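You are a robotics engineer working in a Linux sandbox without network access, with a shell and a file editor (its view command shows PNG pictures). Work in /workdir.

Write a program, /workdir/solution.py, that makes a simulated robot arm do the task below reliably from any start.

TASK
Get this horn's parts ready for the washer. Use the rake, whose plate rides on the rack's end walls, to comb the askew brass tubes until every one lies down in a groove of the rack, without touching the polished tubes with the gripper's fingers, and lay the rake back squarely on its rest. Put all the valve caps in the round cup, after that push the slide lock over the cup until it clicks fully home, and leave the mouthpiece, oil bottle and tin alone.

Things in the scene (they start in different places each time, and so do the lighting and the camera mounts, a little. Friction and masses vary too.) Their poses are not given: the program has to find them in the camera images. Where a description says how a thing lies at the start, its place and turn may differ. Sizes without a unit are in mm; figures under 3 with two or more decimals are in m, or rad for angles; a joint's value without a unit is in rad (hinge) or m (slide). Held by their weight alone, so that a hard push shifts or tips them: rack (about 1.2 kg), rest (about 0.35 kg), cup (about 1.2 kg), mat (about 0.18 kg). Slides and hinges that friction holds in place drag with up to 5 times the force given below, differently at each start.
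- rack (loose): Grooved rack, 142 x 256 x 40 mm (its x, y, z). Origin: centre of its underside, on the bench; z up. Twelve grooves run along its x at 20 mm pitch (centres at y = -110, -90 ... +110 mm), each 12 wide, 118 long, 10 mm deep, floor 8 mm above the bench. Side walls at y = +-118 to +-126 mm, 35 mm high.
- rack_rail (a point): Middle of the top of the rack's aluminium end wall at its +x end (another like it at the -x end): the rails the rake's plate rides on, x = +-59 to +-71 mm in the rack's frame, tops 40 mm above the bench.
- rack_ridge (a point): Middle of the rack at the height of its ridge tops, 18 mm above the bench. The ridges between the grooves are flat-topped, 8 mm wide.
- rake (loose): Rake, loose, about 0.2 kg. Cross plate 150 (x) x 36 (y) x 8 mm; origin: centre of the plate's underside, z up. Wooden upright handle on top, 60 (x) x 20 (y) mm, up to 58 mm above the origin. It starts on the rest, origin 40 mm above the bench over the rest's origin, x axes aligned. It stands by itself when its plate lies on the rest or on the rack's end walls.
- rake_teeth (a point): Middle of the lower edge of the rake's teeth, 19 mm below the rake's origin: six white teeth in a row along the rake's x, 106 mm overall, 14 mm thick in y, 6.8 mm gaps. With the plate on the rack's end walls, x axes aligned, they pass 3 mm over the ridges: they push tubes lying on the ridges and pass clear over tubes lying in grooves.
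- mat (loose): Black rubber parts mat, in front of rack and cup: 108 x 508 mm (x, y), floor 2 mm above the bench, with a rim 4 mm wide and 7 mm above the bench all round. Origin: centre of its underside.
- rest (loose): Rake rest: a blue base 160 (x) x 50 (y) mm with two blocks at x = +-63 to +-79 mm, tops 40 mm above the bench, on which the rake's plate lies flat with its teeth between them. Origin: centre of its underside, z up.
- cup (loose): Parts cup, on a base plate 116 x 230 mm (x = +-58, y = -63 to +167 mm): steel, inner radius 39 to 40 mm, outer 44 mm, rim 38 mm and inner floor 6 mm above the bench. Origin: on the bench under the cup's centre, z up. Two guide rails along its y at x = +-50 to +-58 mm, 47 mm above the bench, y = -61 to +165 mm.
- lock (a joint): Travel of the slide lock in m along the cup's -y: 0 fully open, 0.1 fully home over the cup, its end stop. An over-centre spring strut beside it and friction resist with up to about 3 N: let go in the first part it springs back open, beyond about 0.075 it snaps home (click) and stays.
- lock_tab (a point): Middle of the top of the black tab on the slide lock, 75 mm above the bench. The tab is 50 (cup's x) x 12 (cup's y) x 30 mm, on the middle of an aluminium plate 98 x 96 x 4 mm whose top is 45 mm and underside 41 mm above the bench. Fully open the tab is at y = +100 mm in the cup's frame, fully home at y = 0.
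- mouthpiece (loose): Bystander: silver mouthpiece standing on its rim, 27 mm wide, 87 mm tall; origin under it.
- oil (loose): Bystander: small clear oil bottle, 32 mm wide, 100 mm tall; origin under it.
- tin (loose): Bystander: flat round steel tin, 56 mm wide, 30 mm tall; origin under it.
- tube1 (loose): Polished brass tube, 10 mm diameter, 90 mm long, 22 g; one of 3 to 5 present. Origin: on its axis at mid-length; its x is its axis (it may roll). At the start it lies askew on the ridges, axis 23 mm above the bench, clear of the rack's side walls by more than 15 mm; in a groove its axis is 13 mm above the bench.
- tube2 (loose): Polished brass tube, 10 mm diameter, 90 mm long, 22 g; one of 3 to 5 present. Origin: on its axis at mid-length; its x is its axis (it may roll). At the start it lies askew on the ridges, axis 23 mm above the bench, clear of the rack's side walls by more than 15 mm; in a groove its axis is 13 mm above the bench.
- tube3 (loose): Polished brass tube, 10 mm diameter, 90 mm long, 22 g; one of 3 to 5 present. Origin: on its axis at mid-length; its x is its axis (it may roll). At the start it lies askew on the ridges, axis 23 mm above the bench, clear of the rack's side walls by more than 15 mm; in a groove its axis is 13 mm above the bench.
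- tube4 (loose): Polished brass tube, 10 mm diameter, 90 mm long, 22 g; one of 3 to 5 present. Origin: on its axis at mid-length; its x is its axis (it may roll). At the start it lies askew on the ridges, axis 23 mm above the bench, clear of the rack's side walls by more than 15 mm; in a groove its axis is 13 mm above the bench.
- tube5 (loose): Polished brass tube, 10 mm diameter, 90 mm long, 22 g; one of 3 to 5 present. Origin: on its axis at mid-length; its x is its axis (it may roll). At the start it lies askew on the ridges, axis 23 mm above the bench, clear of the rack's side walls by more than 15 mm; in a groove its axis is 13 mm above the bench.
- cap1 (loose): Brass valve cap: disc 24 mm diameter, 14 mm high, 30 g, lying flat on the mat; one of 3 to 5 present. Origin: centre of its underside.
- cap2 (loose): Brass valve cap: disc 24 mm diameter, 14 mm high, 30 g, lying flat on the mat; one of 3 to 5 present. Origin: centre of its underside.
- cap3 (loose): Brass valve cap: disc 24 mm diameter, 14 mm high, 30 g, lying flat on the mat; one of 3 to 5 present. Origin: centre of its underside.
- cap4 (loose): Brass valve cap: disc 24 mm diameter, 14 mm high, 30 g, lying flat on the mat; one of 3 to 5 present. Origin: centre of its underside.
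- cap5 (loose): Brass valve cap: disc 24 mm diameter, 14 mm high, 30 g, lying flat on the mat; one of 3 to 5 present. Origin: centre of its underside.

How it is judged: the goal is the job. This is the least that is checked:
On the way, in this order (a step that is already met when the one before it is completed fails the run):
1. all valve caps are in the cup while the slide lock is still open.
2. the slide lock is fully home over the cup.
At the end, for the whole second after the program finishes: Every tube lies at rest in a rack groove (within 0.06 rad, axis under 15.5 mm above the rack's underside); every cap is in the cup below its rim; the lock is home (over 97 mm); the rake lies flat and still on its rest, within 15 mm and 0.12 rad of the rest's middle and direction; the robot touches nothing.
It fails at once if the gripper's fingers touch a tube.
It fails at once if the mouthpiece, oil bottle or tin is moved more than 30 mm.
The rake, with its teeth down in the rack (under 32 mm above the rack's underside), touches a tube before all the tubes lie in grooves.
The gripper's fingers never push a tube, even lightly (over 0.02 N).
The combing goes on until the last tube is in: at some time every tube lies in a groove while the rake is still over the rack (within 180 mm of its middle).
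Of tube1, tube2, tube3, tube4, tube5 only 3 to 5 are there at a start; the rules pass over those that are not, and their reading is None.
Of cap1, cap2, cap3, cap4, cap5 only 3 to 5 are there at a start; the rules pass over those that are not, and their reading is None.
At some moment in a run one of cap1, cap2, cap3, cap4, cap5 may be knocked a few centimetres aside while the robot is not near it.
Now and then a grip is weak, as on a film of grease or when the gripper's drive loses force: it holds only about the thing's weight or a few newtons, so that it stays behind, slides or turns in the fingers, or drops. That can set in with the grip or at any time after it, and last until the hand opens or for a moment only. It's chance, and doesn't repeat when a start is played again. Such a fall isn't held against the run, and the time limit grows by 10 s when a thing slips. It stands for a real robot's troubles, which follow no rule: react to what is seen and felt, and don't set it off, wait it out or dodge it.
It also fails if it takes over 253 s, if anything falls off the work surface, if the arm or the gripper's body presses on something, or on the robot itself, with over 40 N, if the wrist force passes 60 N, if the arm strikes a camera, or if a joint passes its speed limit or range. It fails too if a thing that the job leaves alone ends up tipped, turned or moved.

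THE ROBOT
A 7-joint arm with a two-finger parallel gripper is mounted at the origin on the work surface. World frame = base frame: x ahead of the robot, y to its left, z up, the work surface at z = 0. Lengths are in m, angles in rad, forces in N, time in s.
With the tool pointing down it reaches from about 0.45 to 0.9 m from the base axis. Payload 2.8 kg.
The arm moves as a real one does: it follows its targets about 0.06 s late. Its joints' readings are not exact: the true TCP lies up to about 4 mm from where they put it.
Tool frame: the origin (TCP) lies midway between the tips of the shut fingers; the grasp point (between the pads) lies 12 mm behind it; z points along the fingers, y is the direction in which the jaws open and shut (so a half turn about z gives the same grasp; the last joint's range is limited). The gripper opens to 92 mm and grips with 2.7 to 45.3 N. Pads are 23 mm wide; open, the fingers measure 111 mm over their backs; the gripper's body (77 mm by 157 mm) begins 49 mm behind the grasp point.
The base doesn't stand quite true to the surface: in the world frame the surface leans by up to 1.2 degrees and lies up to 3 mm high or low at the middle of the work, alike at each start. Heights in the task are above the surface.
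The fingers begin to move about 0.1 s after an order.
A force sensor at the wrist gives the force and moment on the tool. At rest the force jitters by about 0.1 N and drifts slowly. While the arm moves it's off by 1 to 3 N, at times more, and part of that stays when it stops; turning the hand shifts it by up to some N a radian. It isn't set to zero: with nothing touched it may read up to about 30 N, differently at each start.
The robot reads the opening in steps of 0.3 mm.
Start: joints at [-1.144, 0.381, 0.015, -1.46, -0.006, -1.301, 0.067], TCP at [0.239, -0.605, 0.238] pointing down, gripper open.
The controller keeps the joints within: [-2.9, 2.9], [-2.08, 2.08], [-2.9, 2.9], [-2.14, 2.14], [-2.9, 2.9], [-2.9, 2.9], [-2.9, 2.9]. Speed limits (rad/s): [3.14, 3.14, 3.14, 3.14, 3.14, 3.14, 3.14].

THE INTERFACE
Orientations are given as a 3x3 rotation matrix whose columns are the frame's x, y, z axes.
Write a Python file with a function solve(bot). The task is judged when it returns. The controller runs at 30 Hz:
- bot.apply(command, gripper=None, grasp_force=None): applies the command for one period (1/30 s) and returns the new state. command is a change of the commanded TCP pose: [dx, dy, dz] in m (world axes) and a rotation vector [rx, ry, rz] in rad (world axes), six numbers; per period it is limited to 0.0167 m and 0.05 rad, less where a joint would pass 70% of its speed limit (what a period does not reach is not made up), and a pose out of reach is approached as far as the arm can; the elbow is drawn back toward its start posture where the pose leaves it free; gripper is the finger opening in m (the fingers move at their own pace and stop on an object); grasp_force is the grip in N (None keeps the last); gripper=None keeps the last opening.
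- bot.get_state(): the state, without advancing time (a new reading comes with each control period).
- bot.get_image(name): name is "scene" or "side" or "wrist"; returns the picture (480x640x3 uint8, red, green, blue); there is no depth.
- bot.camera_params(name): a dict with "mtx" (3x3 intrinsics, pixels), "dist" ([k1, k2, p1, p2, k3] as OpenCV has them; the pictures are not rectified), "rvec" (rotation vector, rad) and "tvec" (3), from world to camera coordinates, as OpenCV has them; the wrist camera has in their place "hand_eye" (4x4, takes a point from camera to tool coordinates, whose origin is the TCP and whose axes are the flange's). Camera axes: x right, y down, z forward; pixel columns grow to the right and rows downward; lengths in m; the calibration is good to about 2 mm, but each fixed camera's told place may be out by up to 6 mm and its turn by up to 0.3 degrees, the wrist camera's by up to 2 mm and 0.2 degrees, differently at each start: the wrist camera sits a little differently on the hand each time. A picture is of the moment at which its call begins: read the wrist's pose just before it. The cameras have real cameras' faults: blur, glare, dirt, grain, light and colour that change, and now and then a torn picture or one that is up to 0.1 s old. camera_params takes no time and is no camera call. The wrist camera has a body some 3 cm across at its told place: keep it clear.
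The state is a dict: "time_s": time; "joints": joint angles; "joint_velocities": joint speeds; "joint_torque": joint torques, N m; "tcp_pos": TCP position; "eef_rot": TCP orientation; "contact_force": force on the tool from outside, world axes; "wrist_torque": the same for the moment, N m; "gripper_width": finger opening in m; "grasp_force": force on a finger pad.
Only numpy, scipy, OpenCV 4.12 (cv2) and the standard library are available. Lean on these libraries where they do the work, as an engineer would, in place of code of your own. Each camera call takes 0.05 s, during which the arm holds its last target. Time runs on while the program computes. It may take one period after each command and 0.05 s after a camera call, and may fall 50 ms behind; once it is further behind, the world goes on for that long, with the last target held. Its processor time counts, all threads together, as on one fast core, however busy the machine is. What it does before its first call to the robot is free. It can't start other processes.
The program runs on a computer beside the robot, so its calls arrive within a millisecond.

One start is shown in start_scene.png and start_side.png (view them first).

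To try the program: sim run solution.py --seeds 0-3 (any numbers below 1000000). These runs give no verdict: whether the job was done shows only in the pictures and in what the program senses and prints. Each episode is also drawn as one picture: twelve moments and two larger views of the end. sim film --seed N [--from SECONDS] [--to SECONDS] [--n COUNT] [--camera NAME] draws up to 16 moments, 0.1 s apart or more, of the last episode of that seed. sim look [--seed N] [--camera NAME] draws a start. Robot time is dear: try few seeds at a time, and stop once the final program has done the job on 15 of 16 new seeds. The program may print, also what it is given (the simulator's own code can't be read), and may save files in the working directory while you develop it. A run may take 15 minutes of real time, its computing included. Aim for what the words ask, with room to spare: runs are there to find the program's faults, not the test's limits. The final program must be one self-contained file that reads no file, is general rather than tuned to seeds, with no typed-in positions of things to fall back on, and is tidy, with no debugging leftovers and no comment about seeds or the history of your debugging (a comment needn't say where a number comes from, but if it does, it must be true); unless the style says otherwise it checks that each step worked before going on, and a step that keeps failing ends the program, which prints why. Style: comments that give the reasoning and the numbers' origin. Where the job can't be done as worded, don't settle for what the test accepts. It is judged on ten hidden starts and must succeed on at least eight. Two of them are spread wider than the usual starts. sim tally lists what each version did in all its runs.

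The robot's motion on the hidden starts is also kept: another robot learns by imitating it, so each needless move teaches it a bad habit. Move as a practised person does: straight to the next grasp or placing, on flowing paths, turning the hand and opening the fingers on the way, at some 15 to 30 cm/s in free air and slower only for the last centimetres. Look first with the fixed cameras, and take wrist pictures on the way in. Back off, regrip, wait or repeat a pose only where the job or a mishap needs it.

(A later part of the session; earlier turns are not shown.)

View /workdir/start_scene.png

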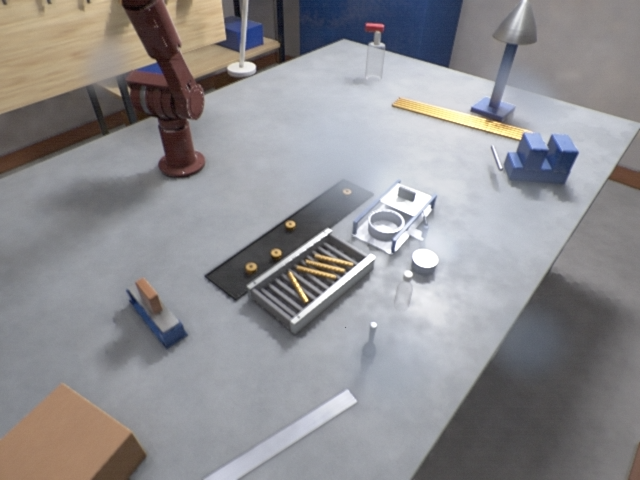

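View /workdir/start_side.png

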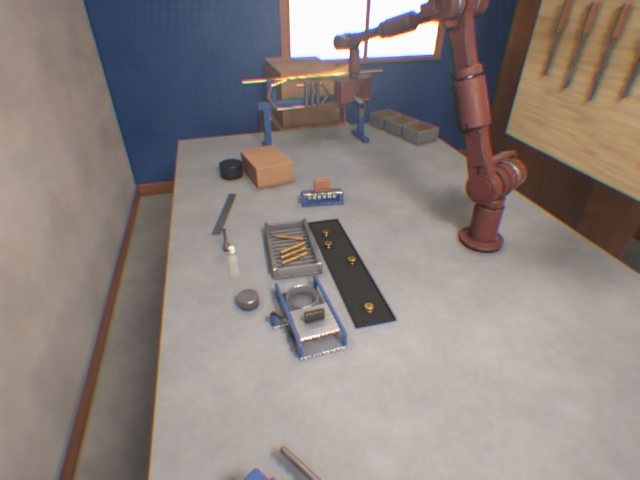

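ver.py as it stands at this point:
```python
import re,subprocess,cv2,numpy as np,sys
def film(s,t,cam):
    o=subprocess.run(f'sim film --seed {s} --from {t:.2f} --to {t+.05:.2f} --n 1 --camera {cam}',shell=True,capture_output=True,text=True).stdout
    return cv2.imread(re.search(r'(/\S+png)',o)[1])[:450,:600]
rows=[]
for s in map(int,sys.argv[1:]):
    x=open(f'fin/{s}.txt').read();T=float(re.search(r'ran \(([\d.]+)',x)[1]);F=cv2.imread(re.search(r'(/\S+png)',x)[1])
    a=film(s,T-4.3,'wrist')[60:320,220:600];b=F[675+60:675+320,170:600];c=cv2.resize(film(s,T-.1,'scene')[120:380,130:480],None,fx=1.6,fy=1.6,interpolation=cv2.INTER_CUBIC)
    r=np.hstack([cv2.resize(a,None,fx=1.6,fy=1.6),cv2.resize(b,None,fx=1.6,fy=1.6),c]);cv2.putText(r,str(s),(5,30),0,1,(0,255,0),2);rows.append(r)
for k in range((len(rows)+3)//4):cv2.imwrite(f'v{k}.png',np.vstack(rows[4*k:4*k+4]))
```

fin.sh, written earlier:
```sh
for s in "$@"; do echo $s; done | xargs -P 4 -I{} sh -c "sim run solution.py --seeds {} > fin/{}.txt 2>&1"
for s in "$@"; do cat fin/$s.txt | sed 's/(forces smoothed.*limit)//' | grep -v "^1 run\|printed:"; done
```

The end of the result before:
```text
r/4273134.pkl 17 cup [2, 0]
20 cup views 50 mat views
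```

```bash
cd /workdir && md5sum solution.py; sh fin.sh 600 601 602 603 604 605 606 607 608 609 610 611 612 613 614 615 | grep -v drawn | sed 's/: tubes in.*//'; sim tally | tail -1; python3 ver.py $(seq 600 615)
```

```text
a9cd6cca66cf1dc78a5c9f6e1a362aaf  solution.py
seed 600: ran (46.99 s, 0.39 s of it while the program computed)
  peaks : {'wrist_N': 26.85, 'joint_speed': 0.21}
    Done
seed 601: ran (37.26 s, 0.34 s of it while the program computed)
  peaks : {'wrist_N': 27.31, 'joint_speed': 0.21}
    Done
seed 602: ran (47.97 s, 0.55 s of it while the program computed)
  peaks : {'wrist_N': 27.16, 'joint_speed': 0.26}
    Done
seed 603: ran (48.67 s, 0.32 s of it while the program computed)
  peaks : {'wrist_N': 27.27, 'joint_speed': 0.22}
    Picking the rake up again: it stayed behind.
    Done
seed 604: ran (42.11 s, 0.56 s of it while the program computed)
  peaks : {'wrist_N': 27.54, 'joint_speed': 0.22}
    Done
seed 605: ran (40.58 s, 0.3 s of it while the program computed)
  peaks : {'wrist_N': 27.36, 'joint_speed': 0.42}
    Done
seed 606: ran (47.71 s, 0.36 s of it while the program computed)
  peaks : {'wrist_N': 27.69, 'joint_speed': 0.25}
    Done
seed 607: ran (55.68 s, 0.21 s of it while the program computed)
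  peaks : {'wrist_N': 27.32, 'joint_speed': 0.25}
    No cap to grip where one was expected; the last check will look for it.
    No cap to grip where one was expected; the last check will look for it.
    No cap to grip where one was expected; the last check will look for it.
    No cap to grip where one was expected; the last check will look for it.
    Done
seed 608: ran (46.31 s, 0.72 s of it while the program computed)
  peaks : {'wrist_N': 28.14, 'joint_speed': 0.24}
    Done
seed 609: ran (37.69 s, 0.34 s of it while the program computed)
  peaks : {'wrist_N': 27.4, 'joint_speed': 0.25}
    Done
seed 610: ran (42.53 s, 0.44 s of it while the program computed)
  peaks : {'wrist_N': 27.11, 'joint_speed': 0.26}
    Done
seed 611: ran (48.34 s, 0.36 s of it while the program computed)
  peaks : {'wrist_N': 27.3, 'joint_speed': 0.23}
    Done
seed 612: ran (45.91 s, 0.29 s of it while the program computed)
  peaks : {'wrist_N': 27.47, 'joint_speed': 0.23}
    Done
seed 613: ran (44.76 s, 0.28 s of it while the program computed)
  peaks : {'wrist_N': 27.49, 'joint_speed': 0.22}
    Done
seed 614: ran (36.03 s, 0.32 s of it while the program computed)
  peaks : {'wrist_N': 26.59, 'joint_speed': 0.21}
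    Done
seed 615: ran (40.83 s, 0.32 s of it while the program computed)
  peaks : {'wrist_N': 26.85, 'joint_speed': 0.21}
    Done
version 42, solution.py as it stands: 16 runs, on seeds 600-615; peak wrist force 28 N, highest fall 20 mm, largest shift of a thing to be left alone 0 mm
```

View /workdir/v0.png

View /workdir/v1.png

View /workdir/v2.png

View /workdir/v3.png

```bash
cd /workdir && sim film --seed 607 --from 16 --to 52 --n 16 --camera wrist | tee /tmp/f.txt; cp $(grep -o '/work.*png' /tmp/f.txt) m0.png; sim film --seed 607 --from 16 --to 52 --n 16 --camera scene | tee /tmp/f.txt; cp $(grep -o '/work.*png' /tmp/f.txt) m1.png; python3 -c "
import cv2,numpy as np;cv2.imwrite('m.png',np.hstack([cv2.imread('m0.png'),cv2.imread('m1.png')]))"
```

View /workdir/m.png

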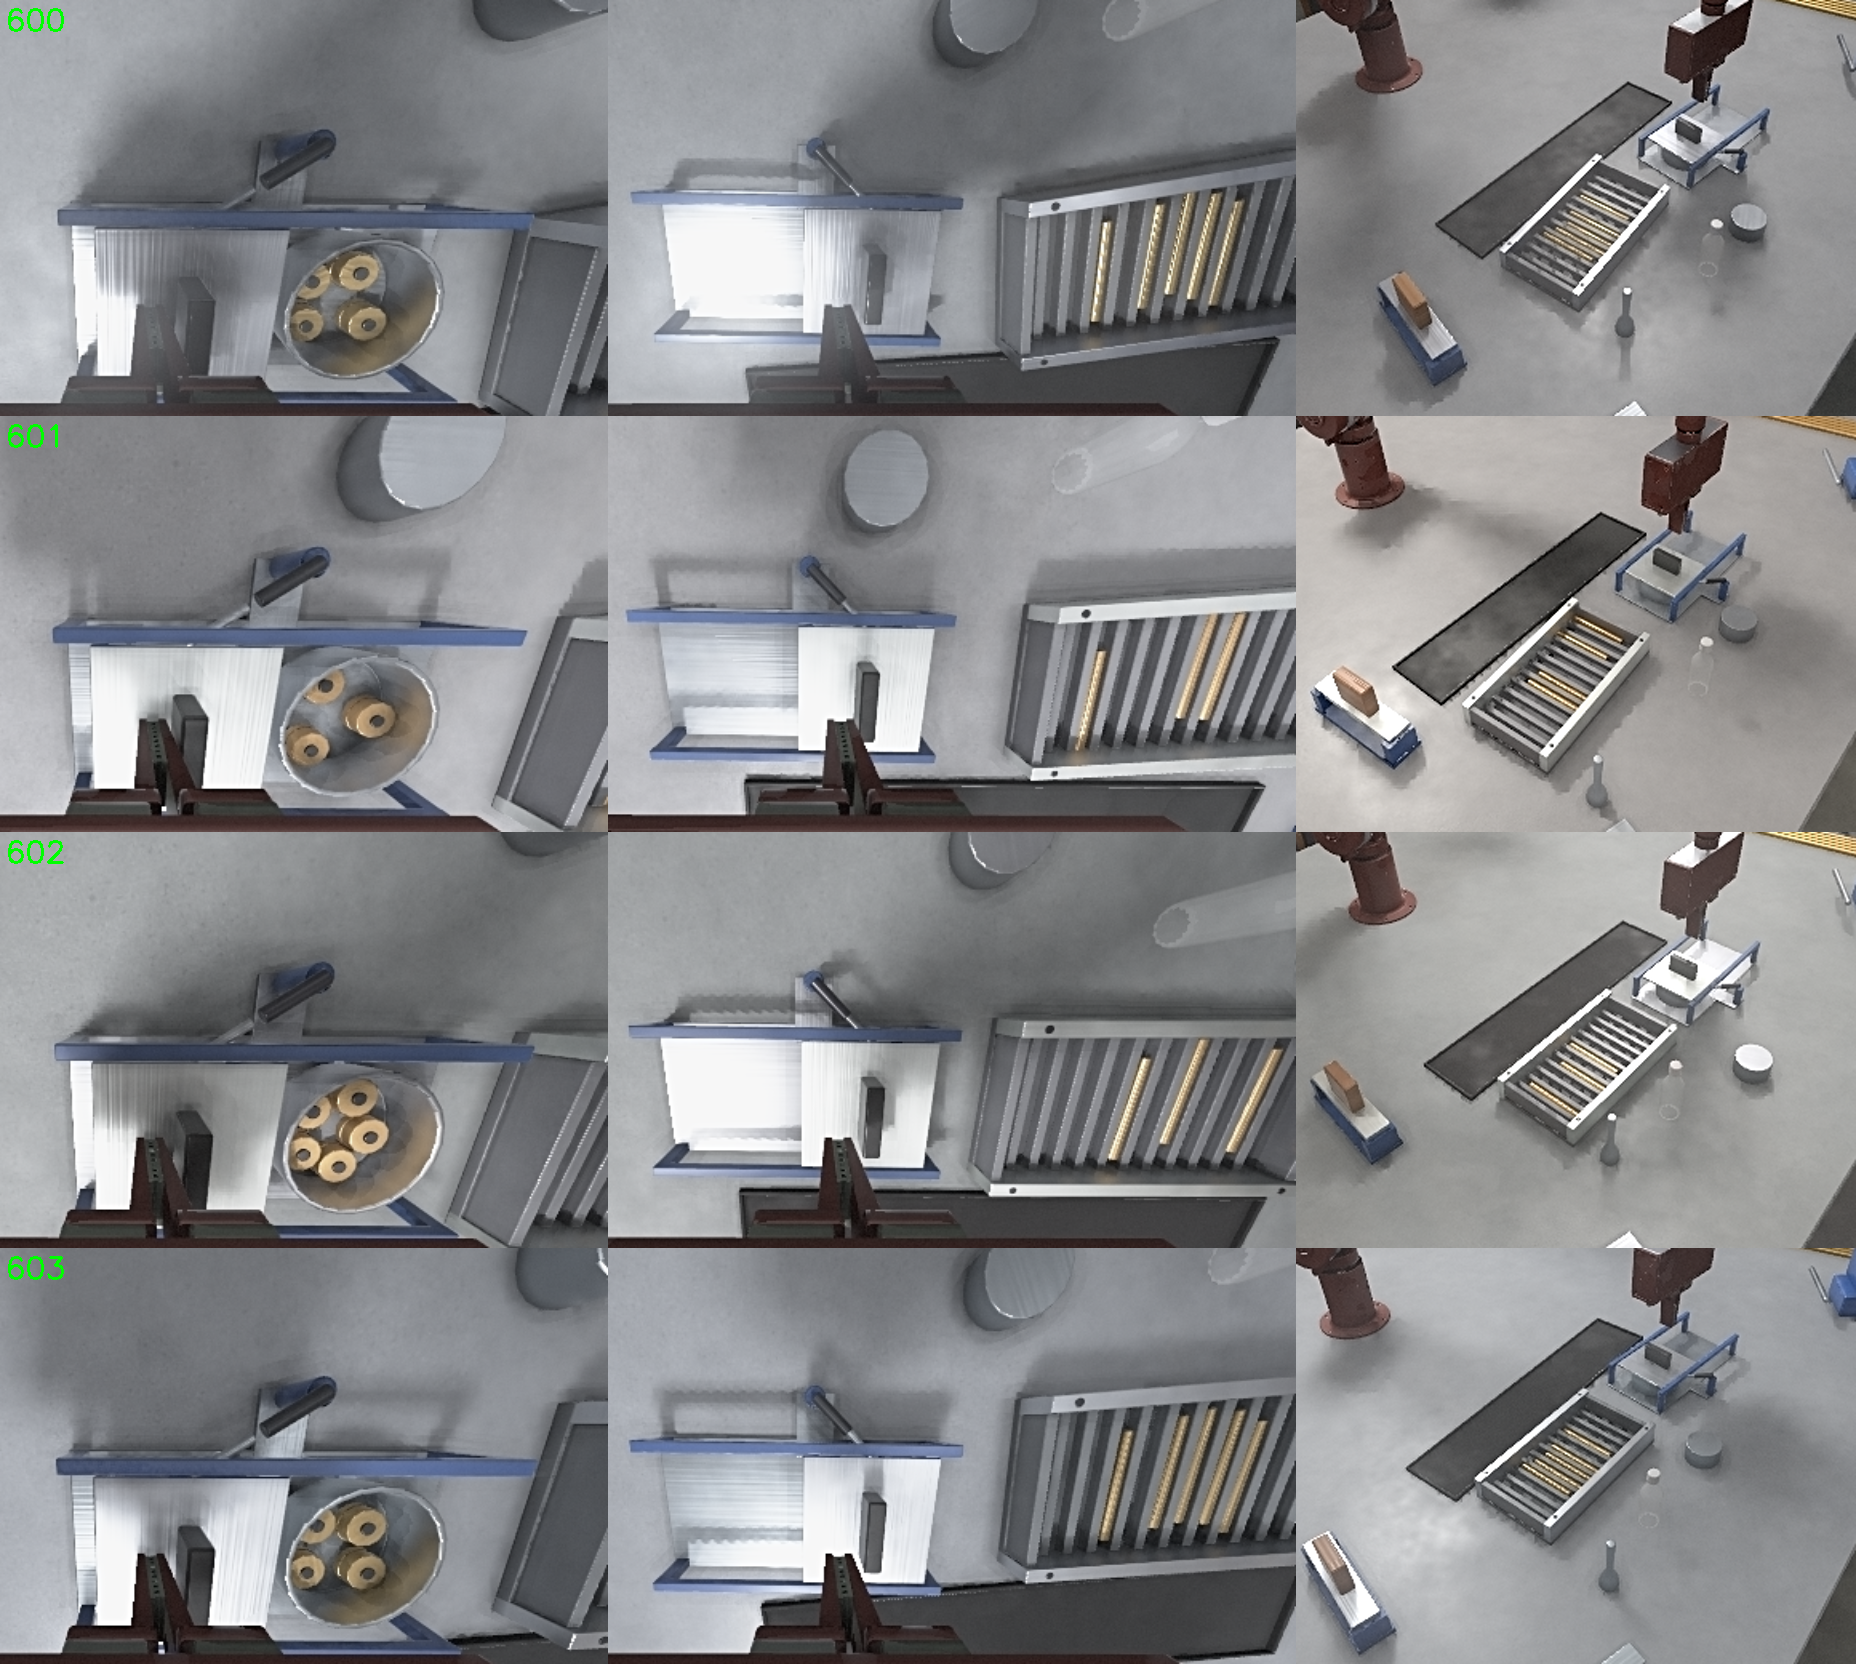

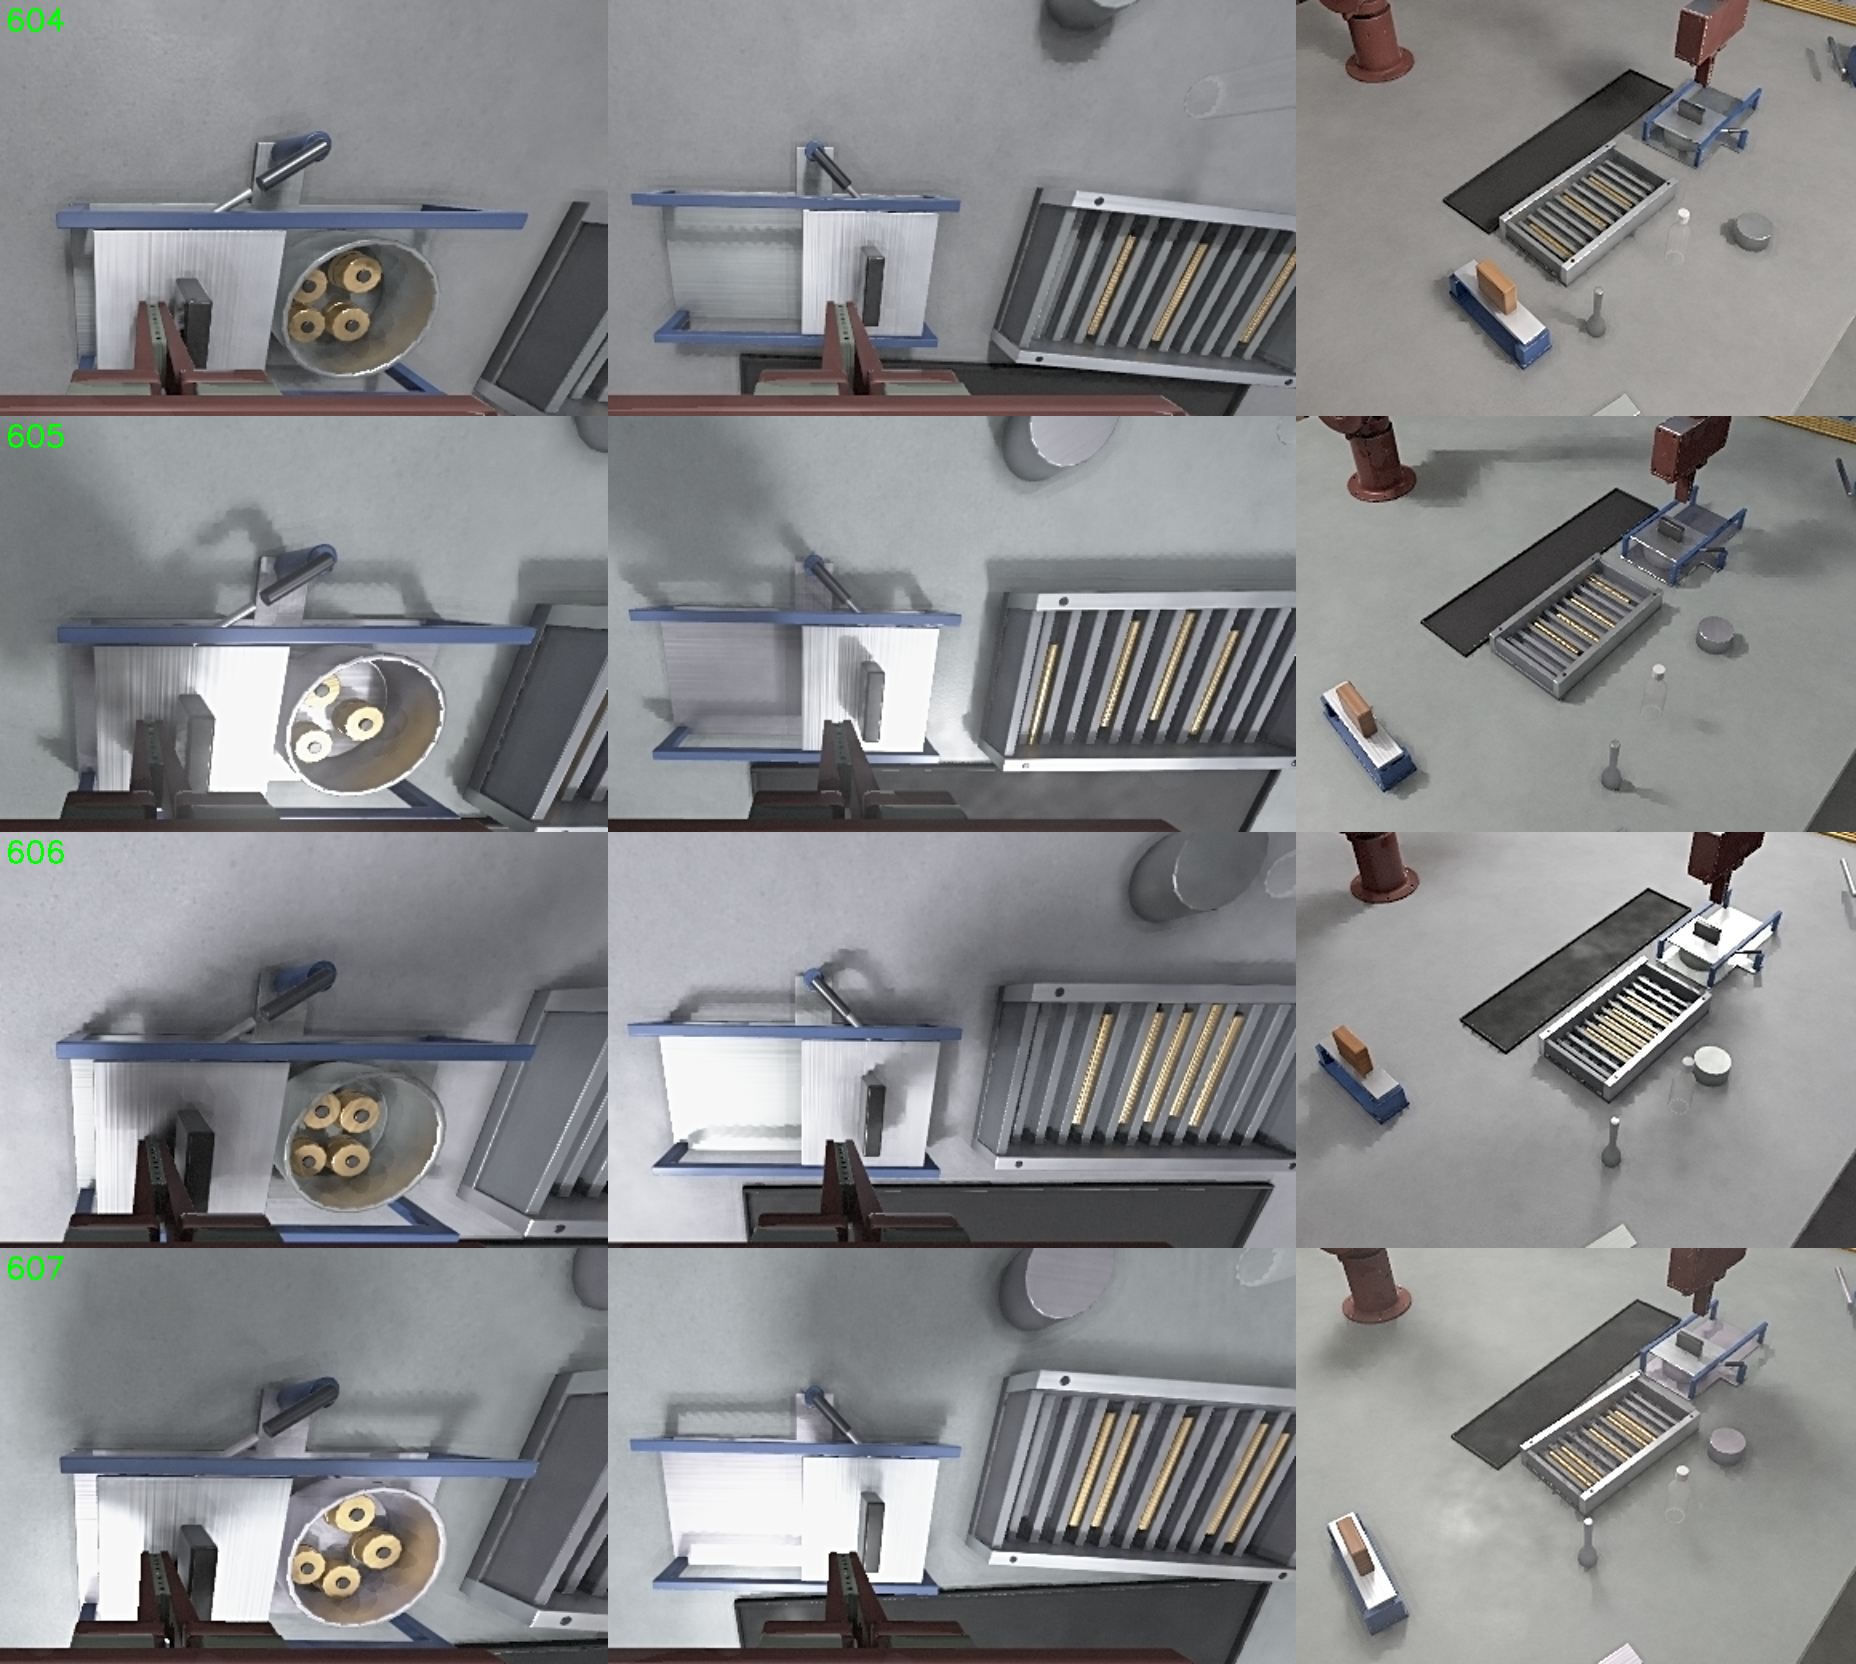

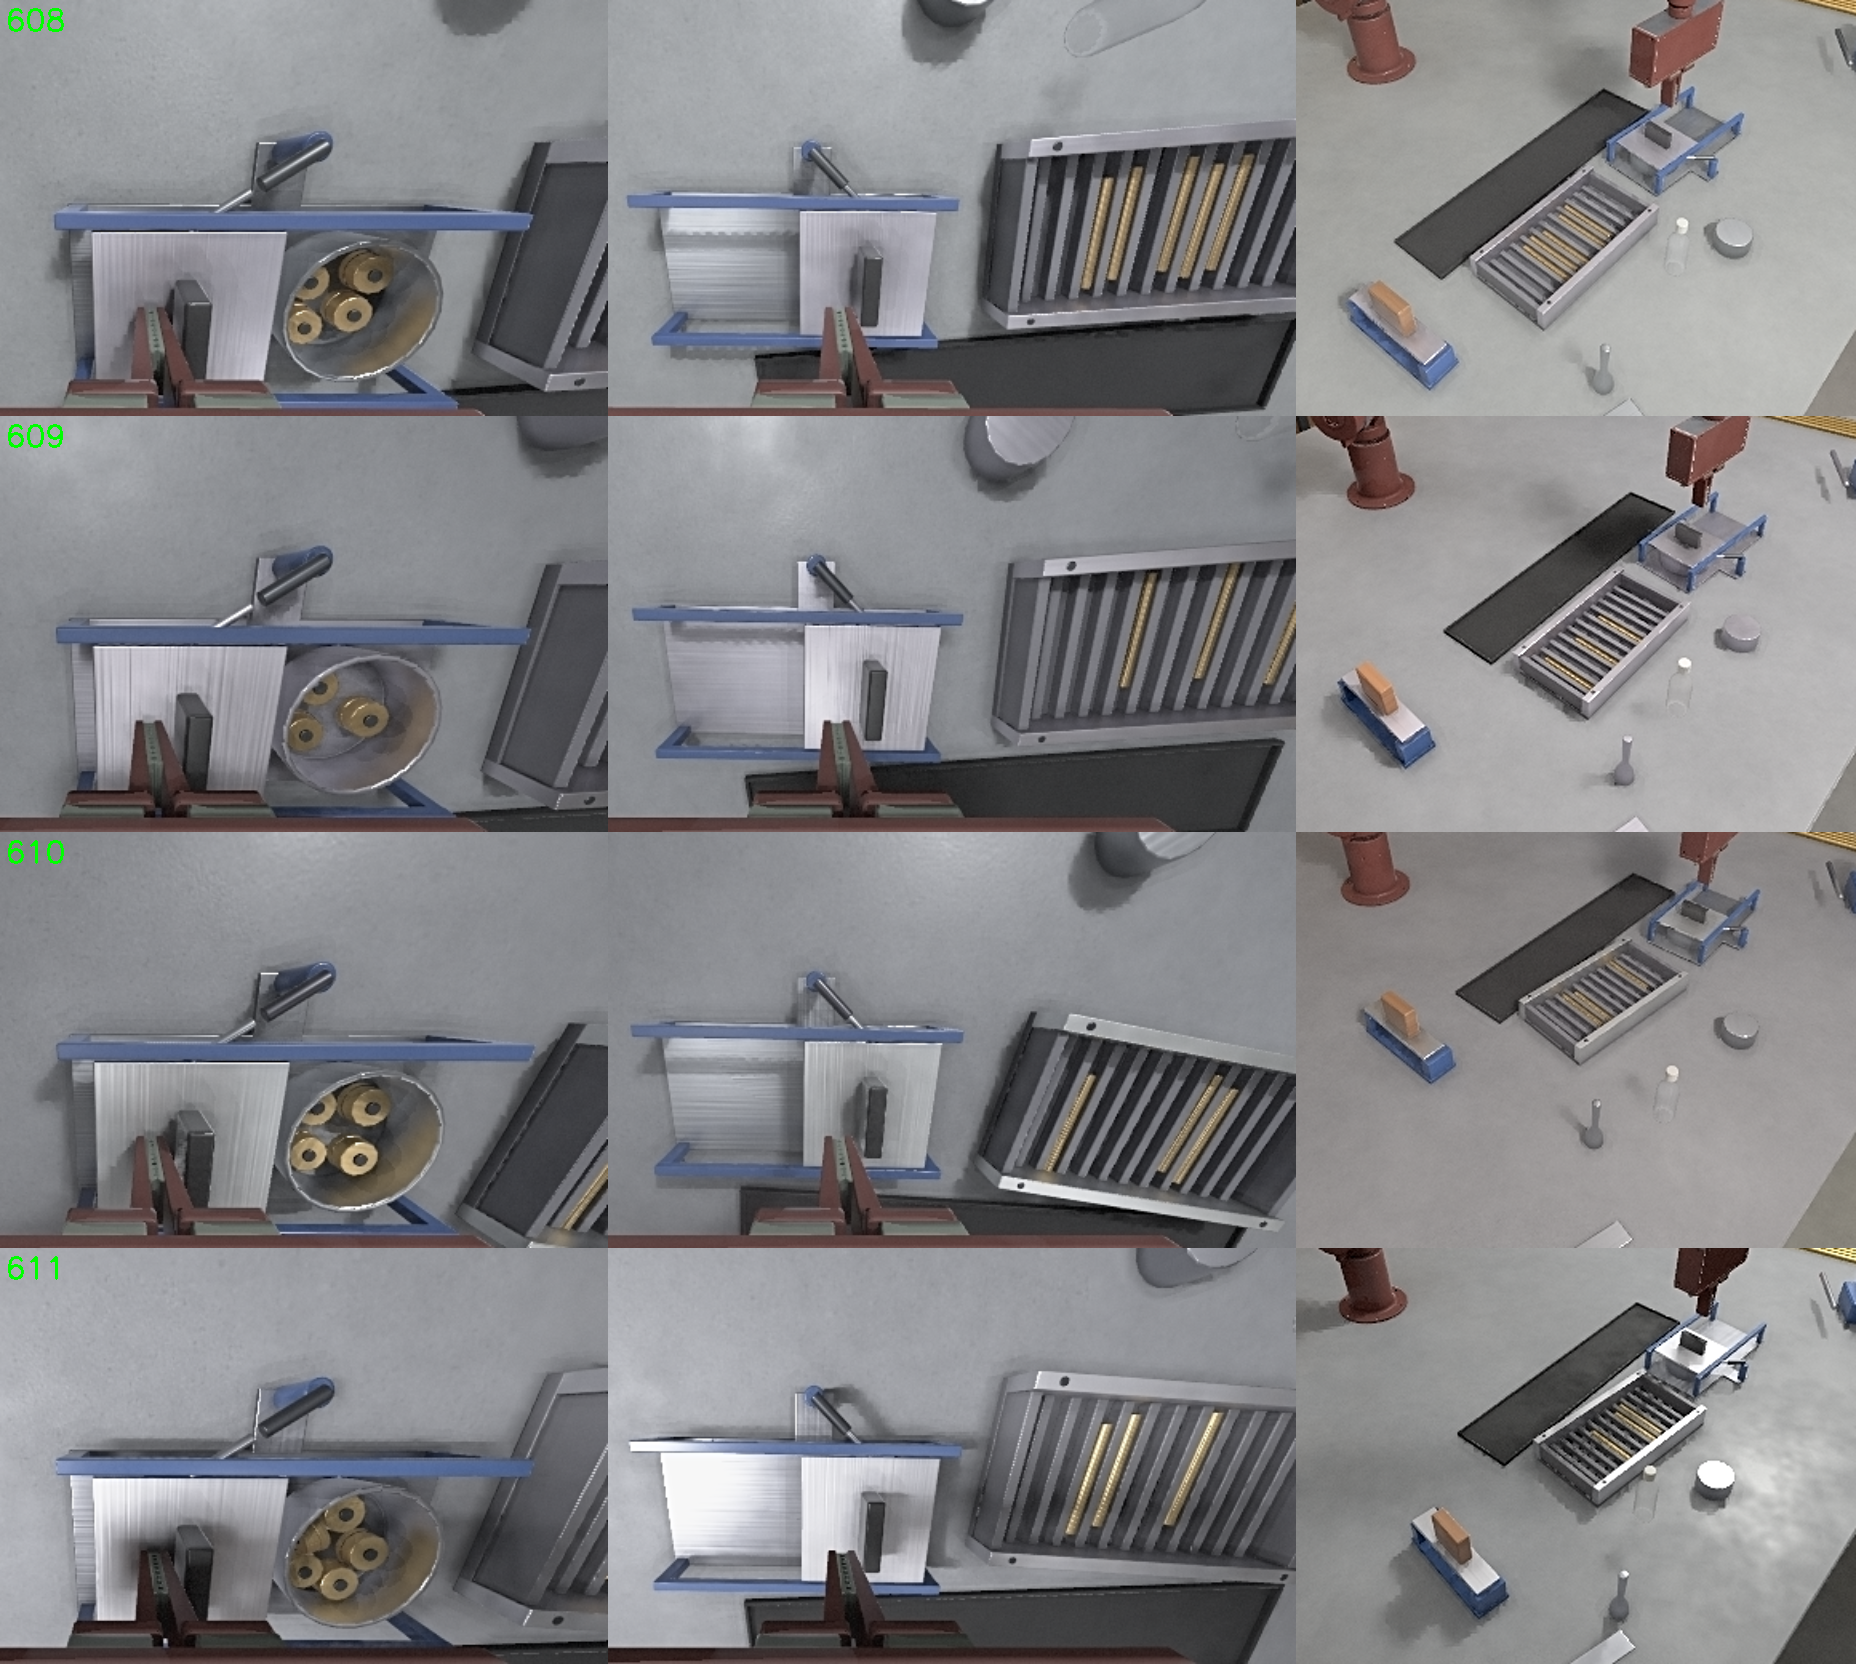

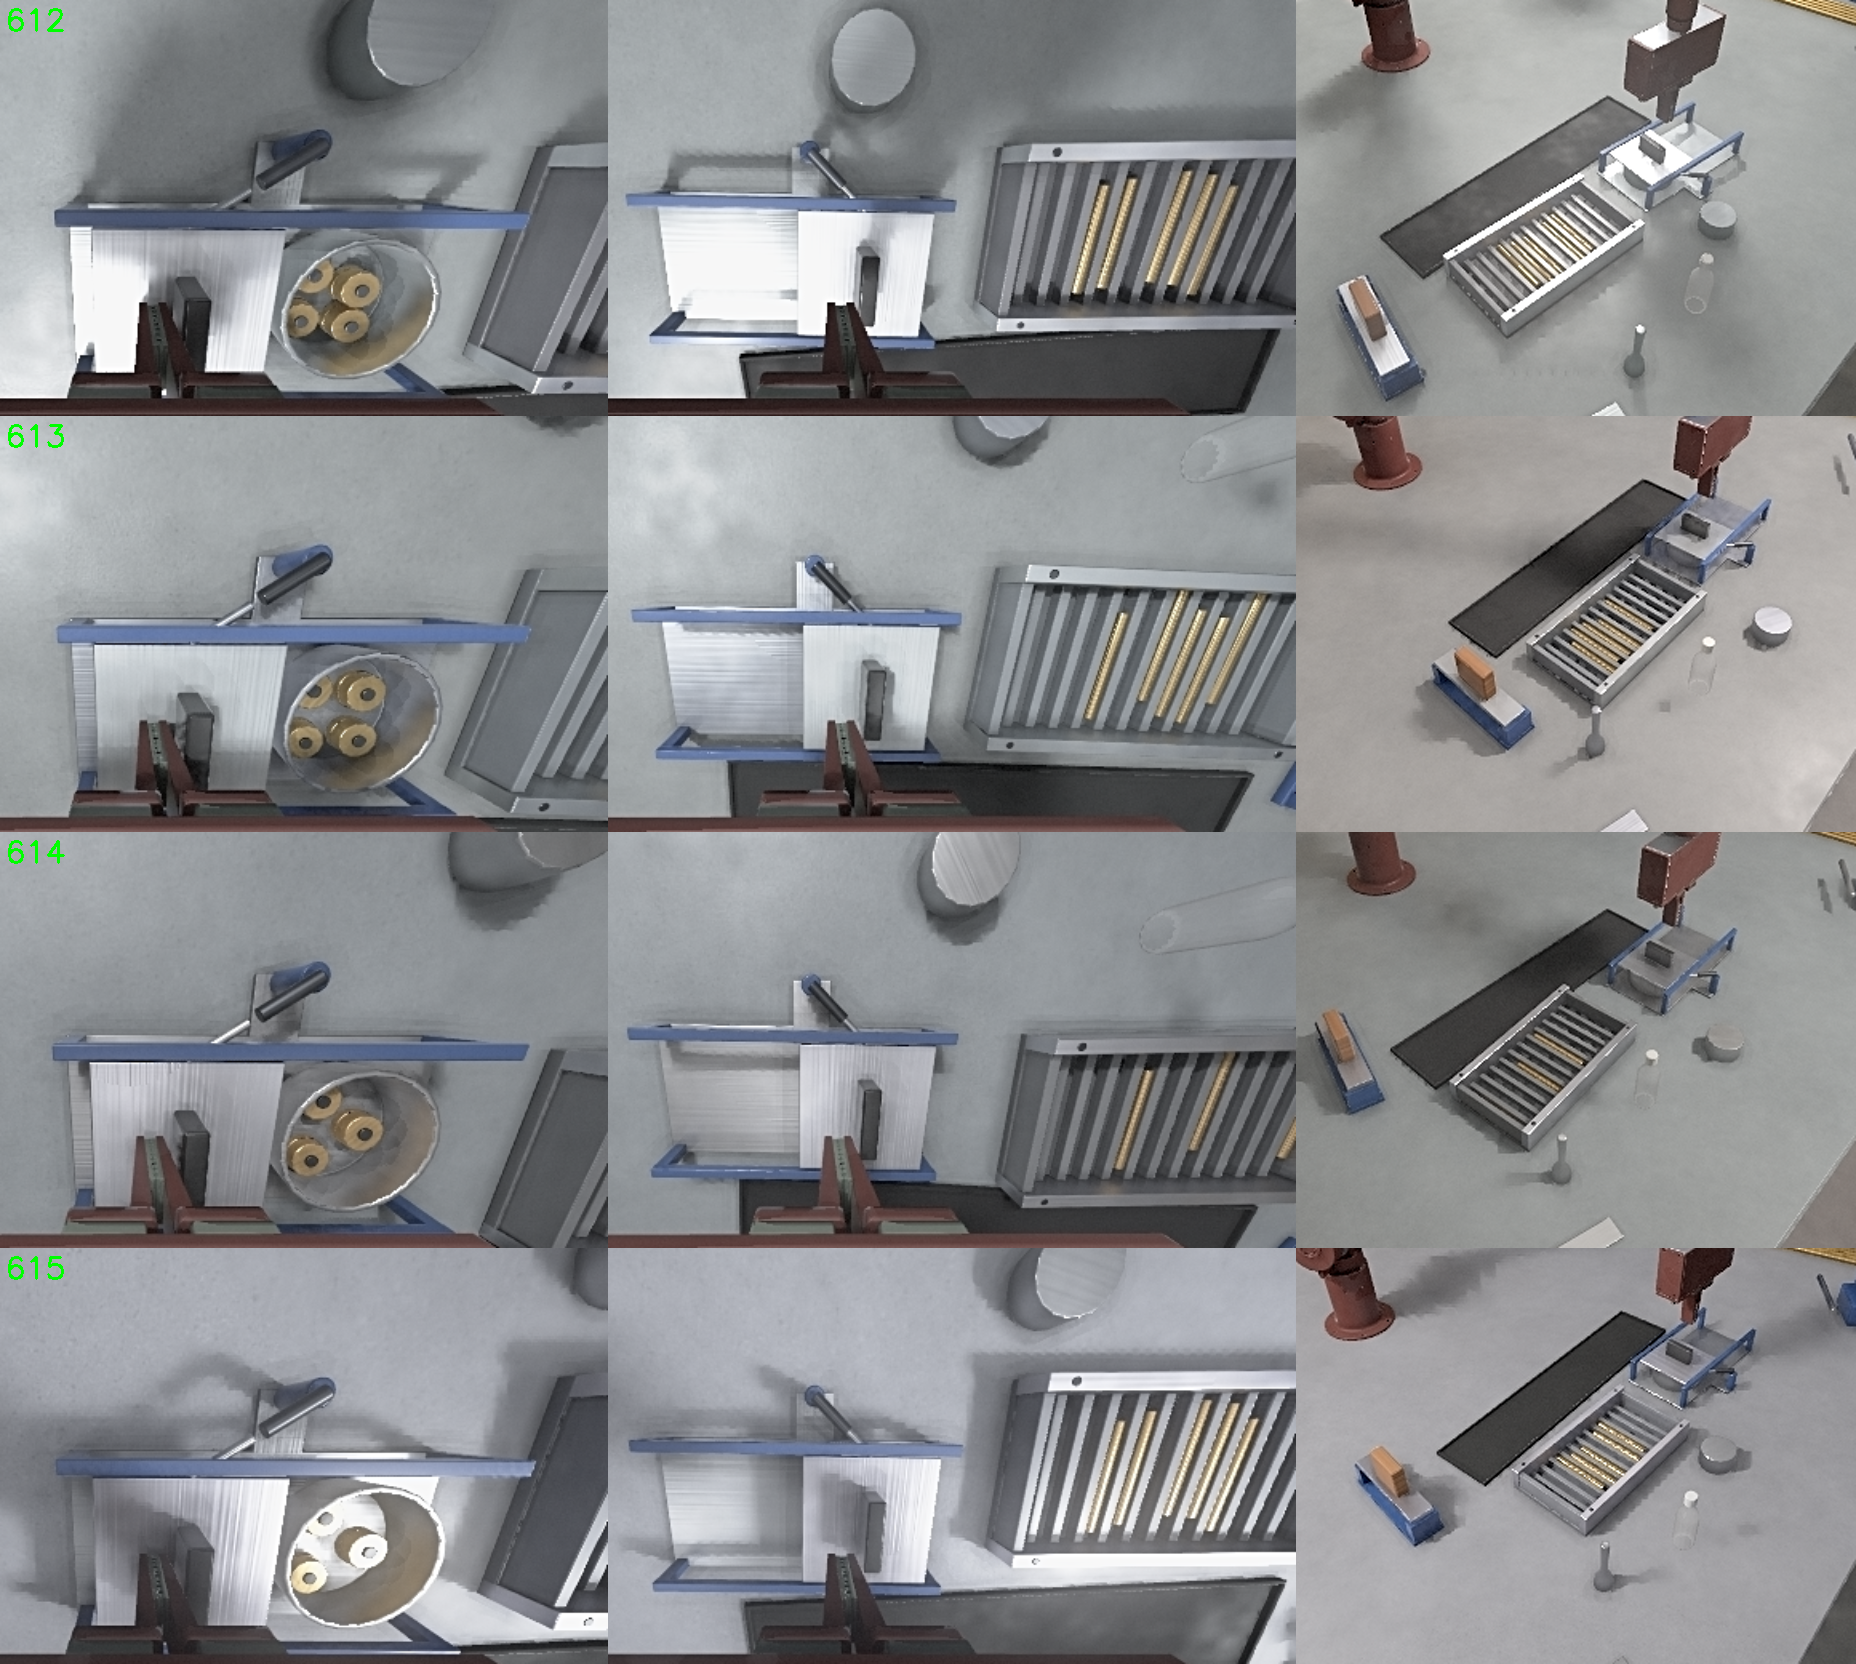

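```text
picture: /workdir/pics/part_74_607.png
picture: /workdir/pics/part_75_607.png
```

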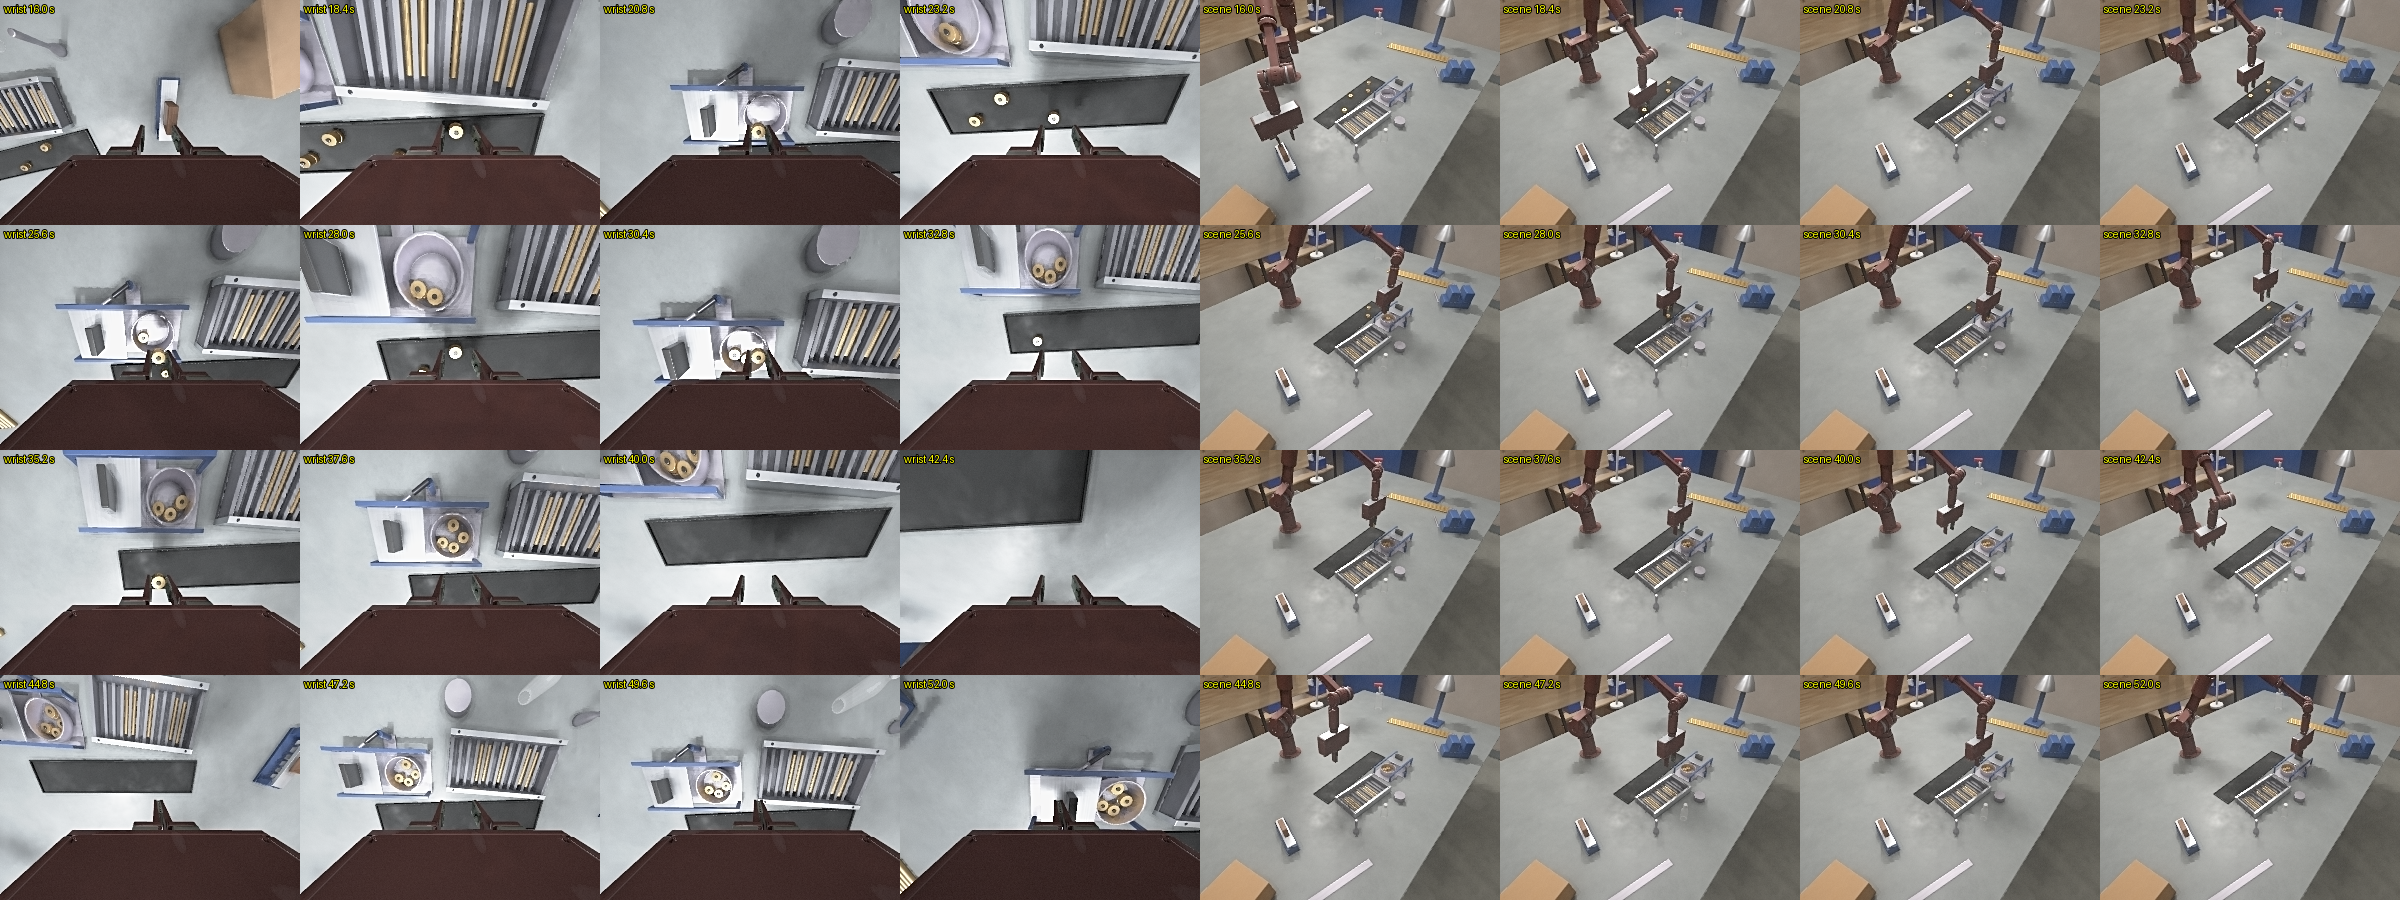

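```bash
cd /workdir && md5sum solution.py; wc -l solution.py; grep -n -i "dbg\|seed\|todo\|pickle\|open(['\"]\|debug" solution.py; grep -n "^import\|^from\|print(" solution.py; sim tally | tail -1
```

```text
a9cd6cca66cf1dc78a5c9f6e1a362aaf  solution.py
1252 solution.py
9:import cv2
10:import numpy as np
11:from scipy import ndimage
12:from scipy.spatial.transform import Rotation
709:                print(f"Picking the rake up again: {why}.")
785:        print("The rake has toppled; standing it on its rest.")
966:        print("A tube isn't in its groove yet; combing again.")
1127:                print("No cap to grip where one was expected; the last check will look for it.")
1131:                print("A cap slipped from the fingers.")
1181:            print("The lock isn't home yet; pushing again.")
1250:        print("Done: tubes in their grooves, rake on its rest, caps in the cup, lock home.")
1252:        print(f"Stopped: {why}.")
version 42, solution.py as it stands: 16 runs, on seeds 600-615; peak wrist force 28 N, highest fall 20 mm, largest shift of a thing to be left alone 0 mm
```

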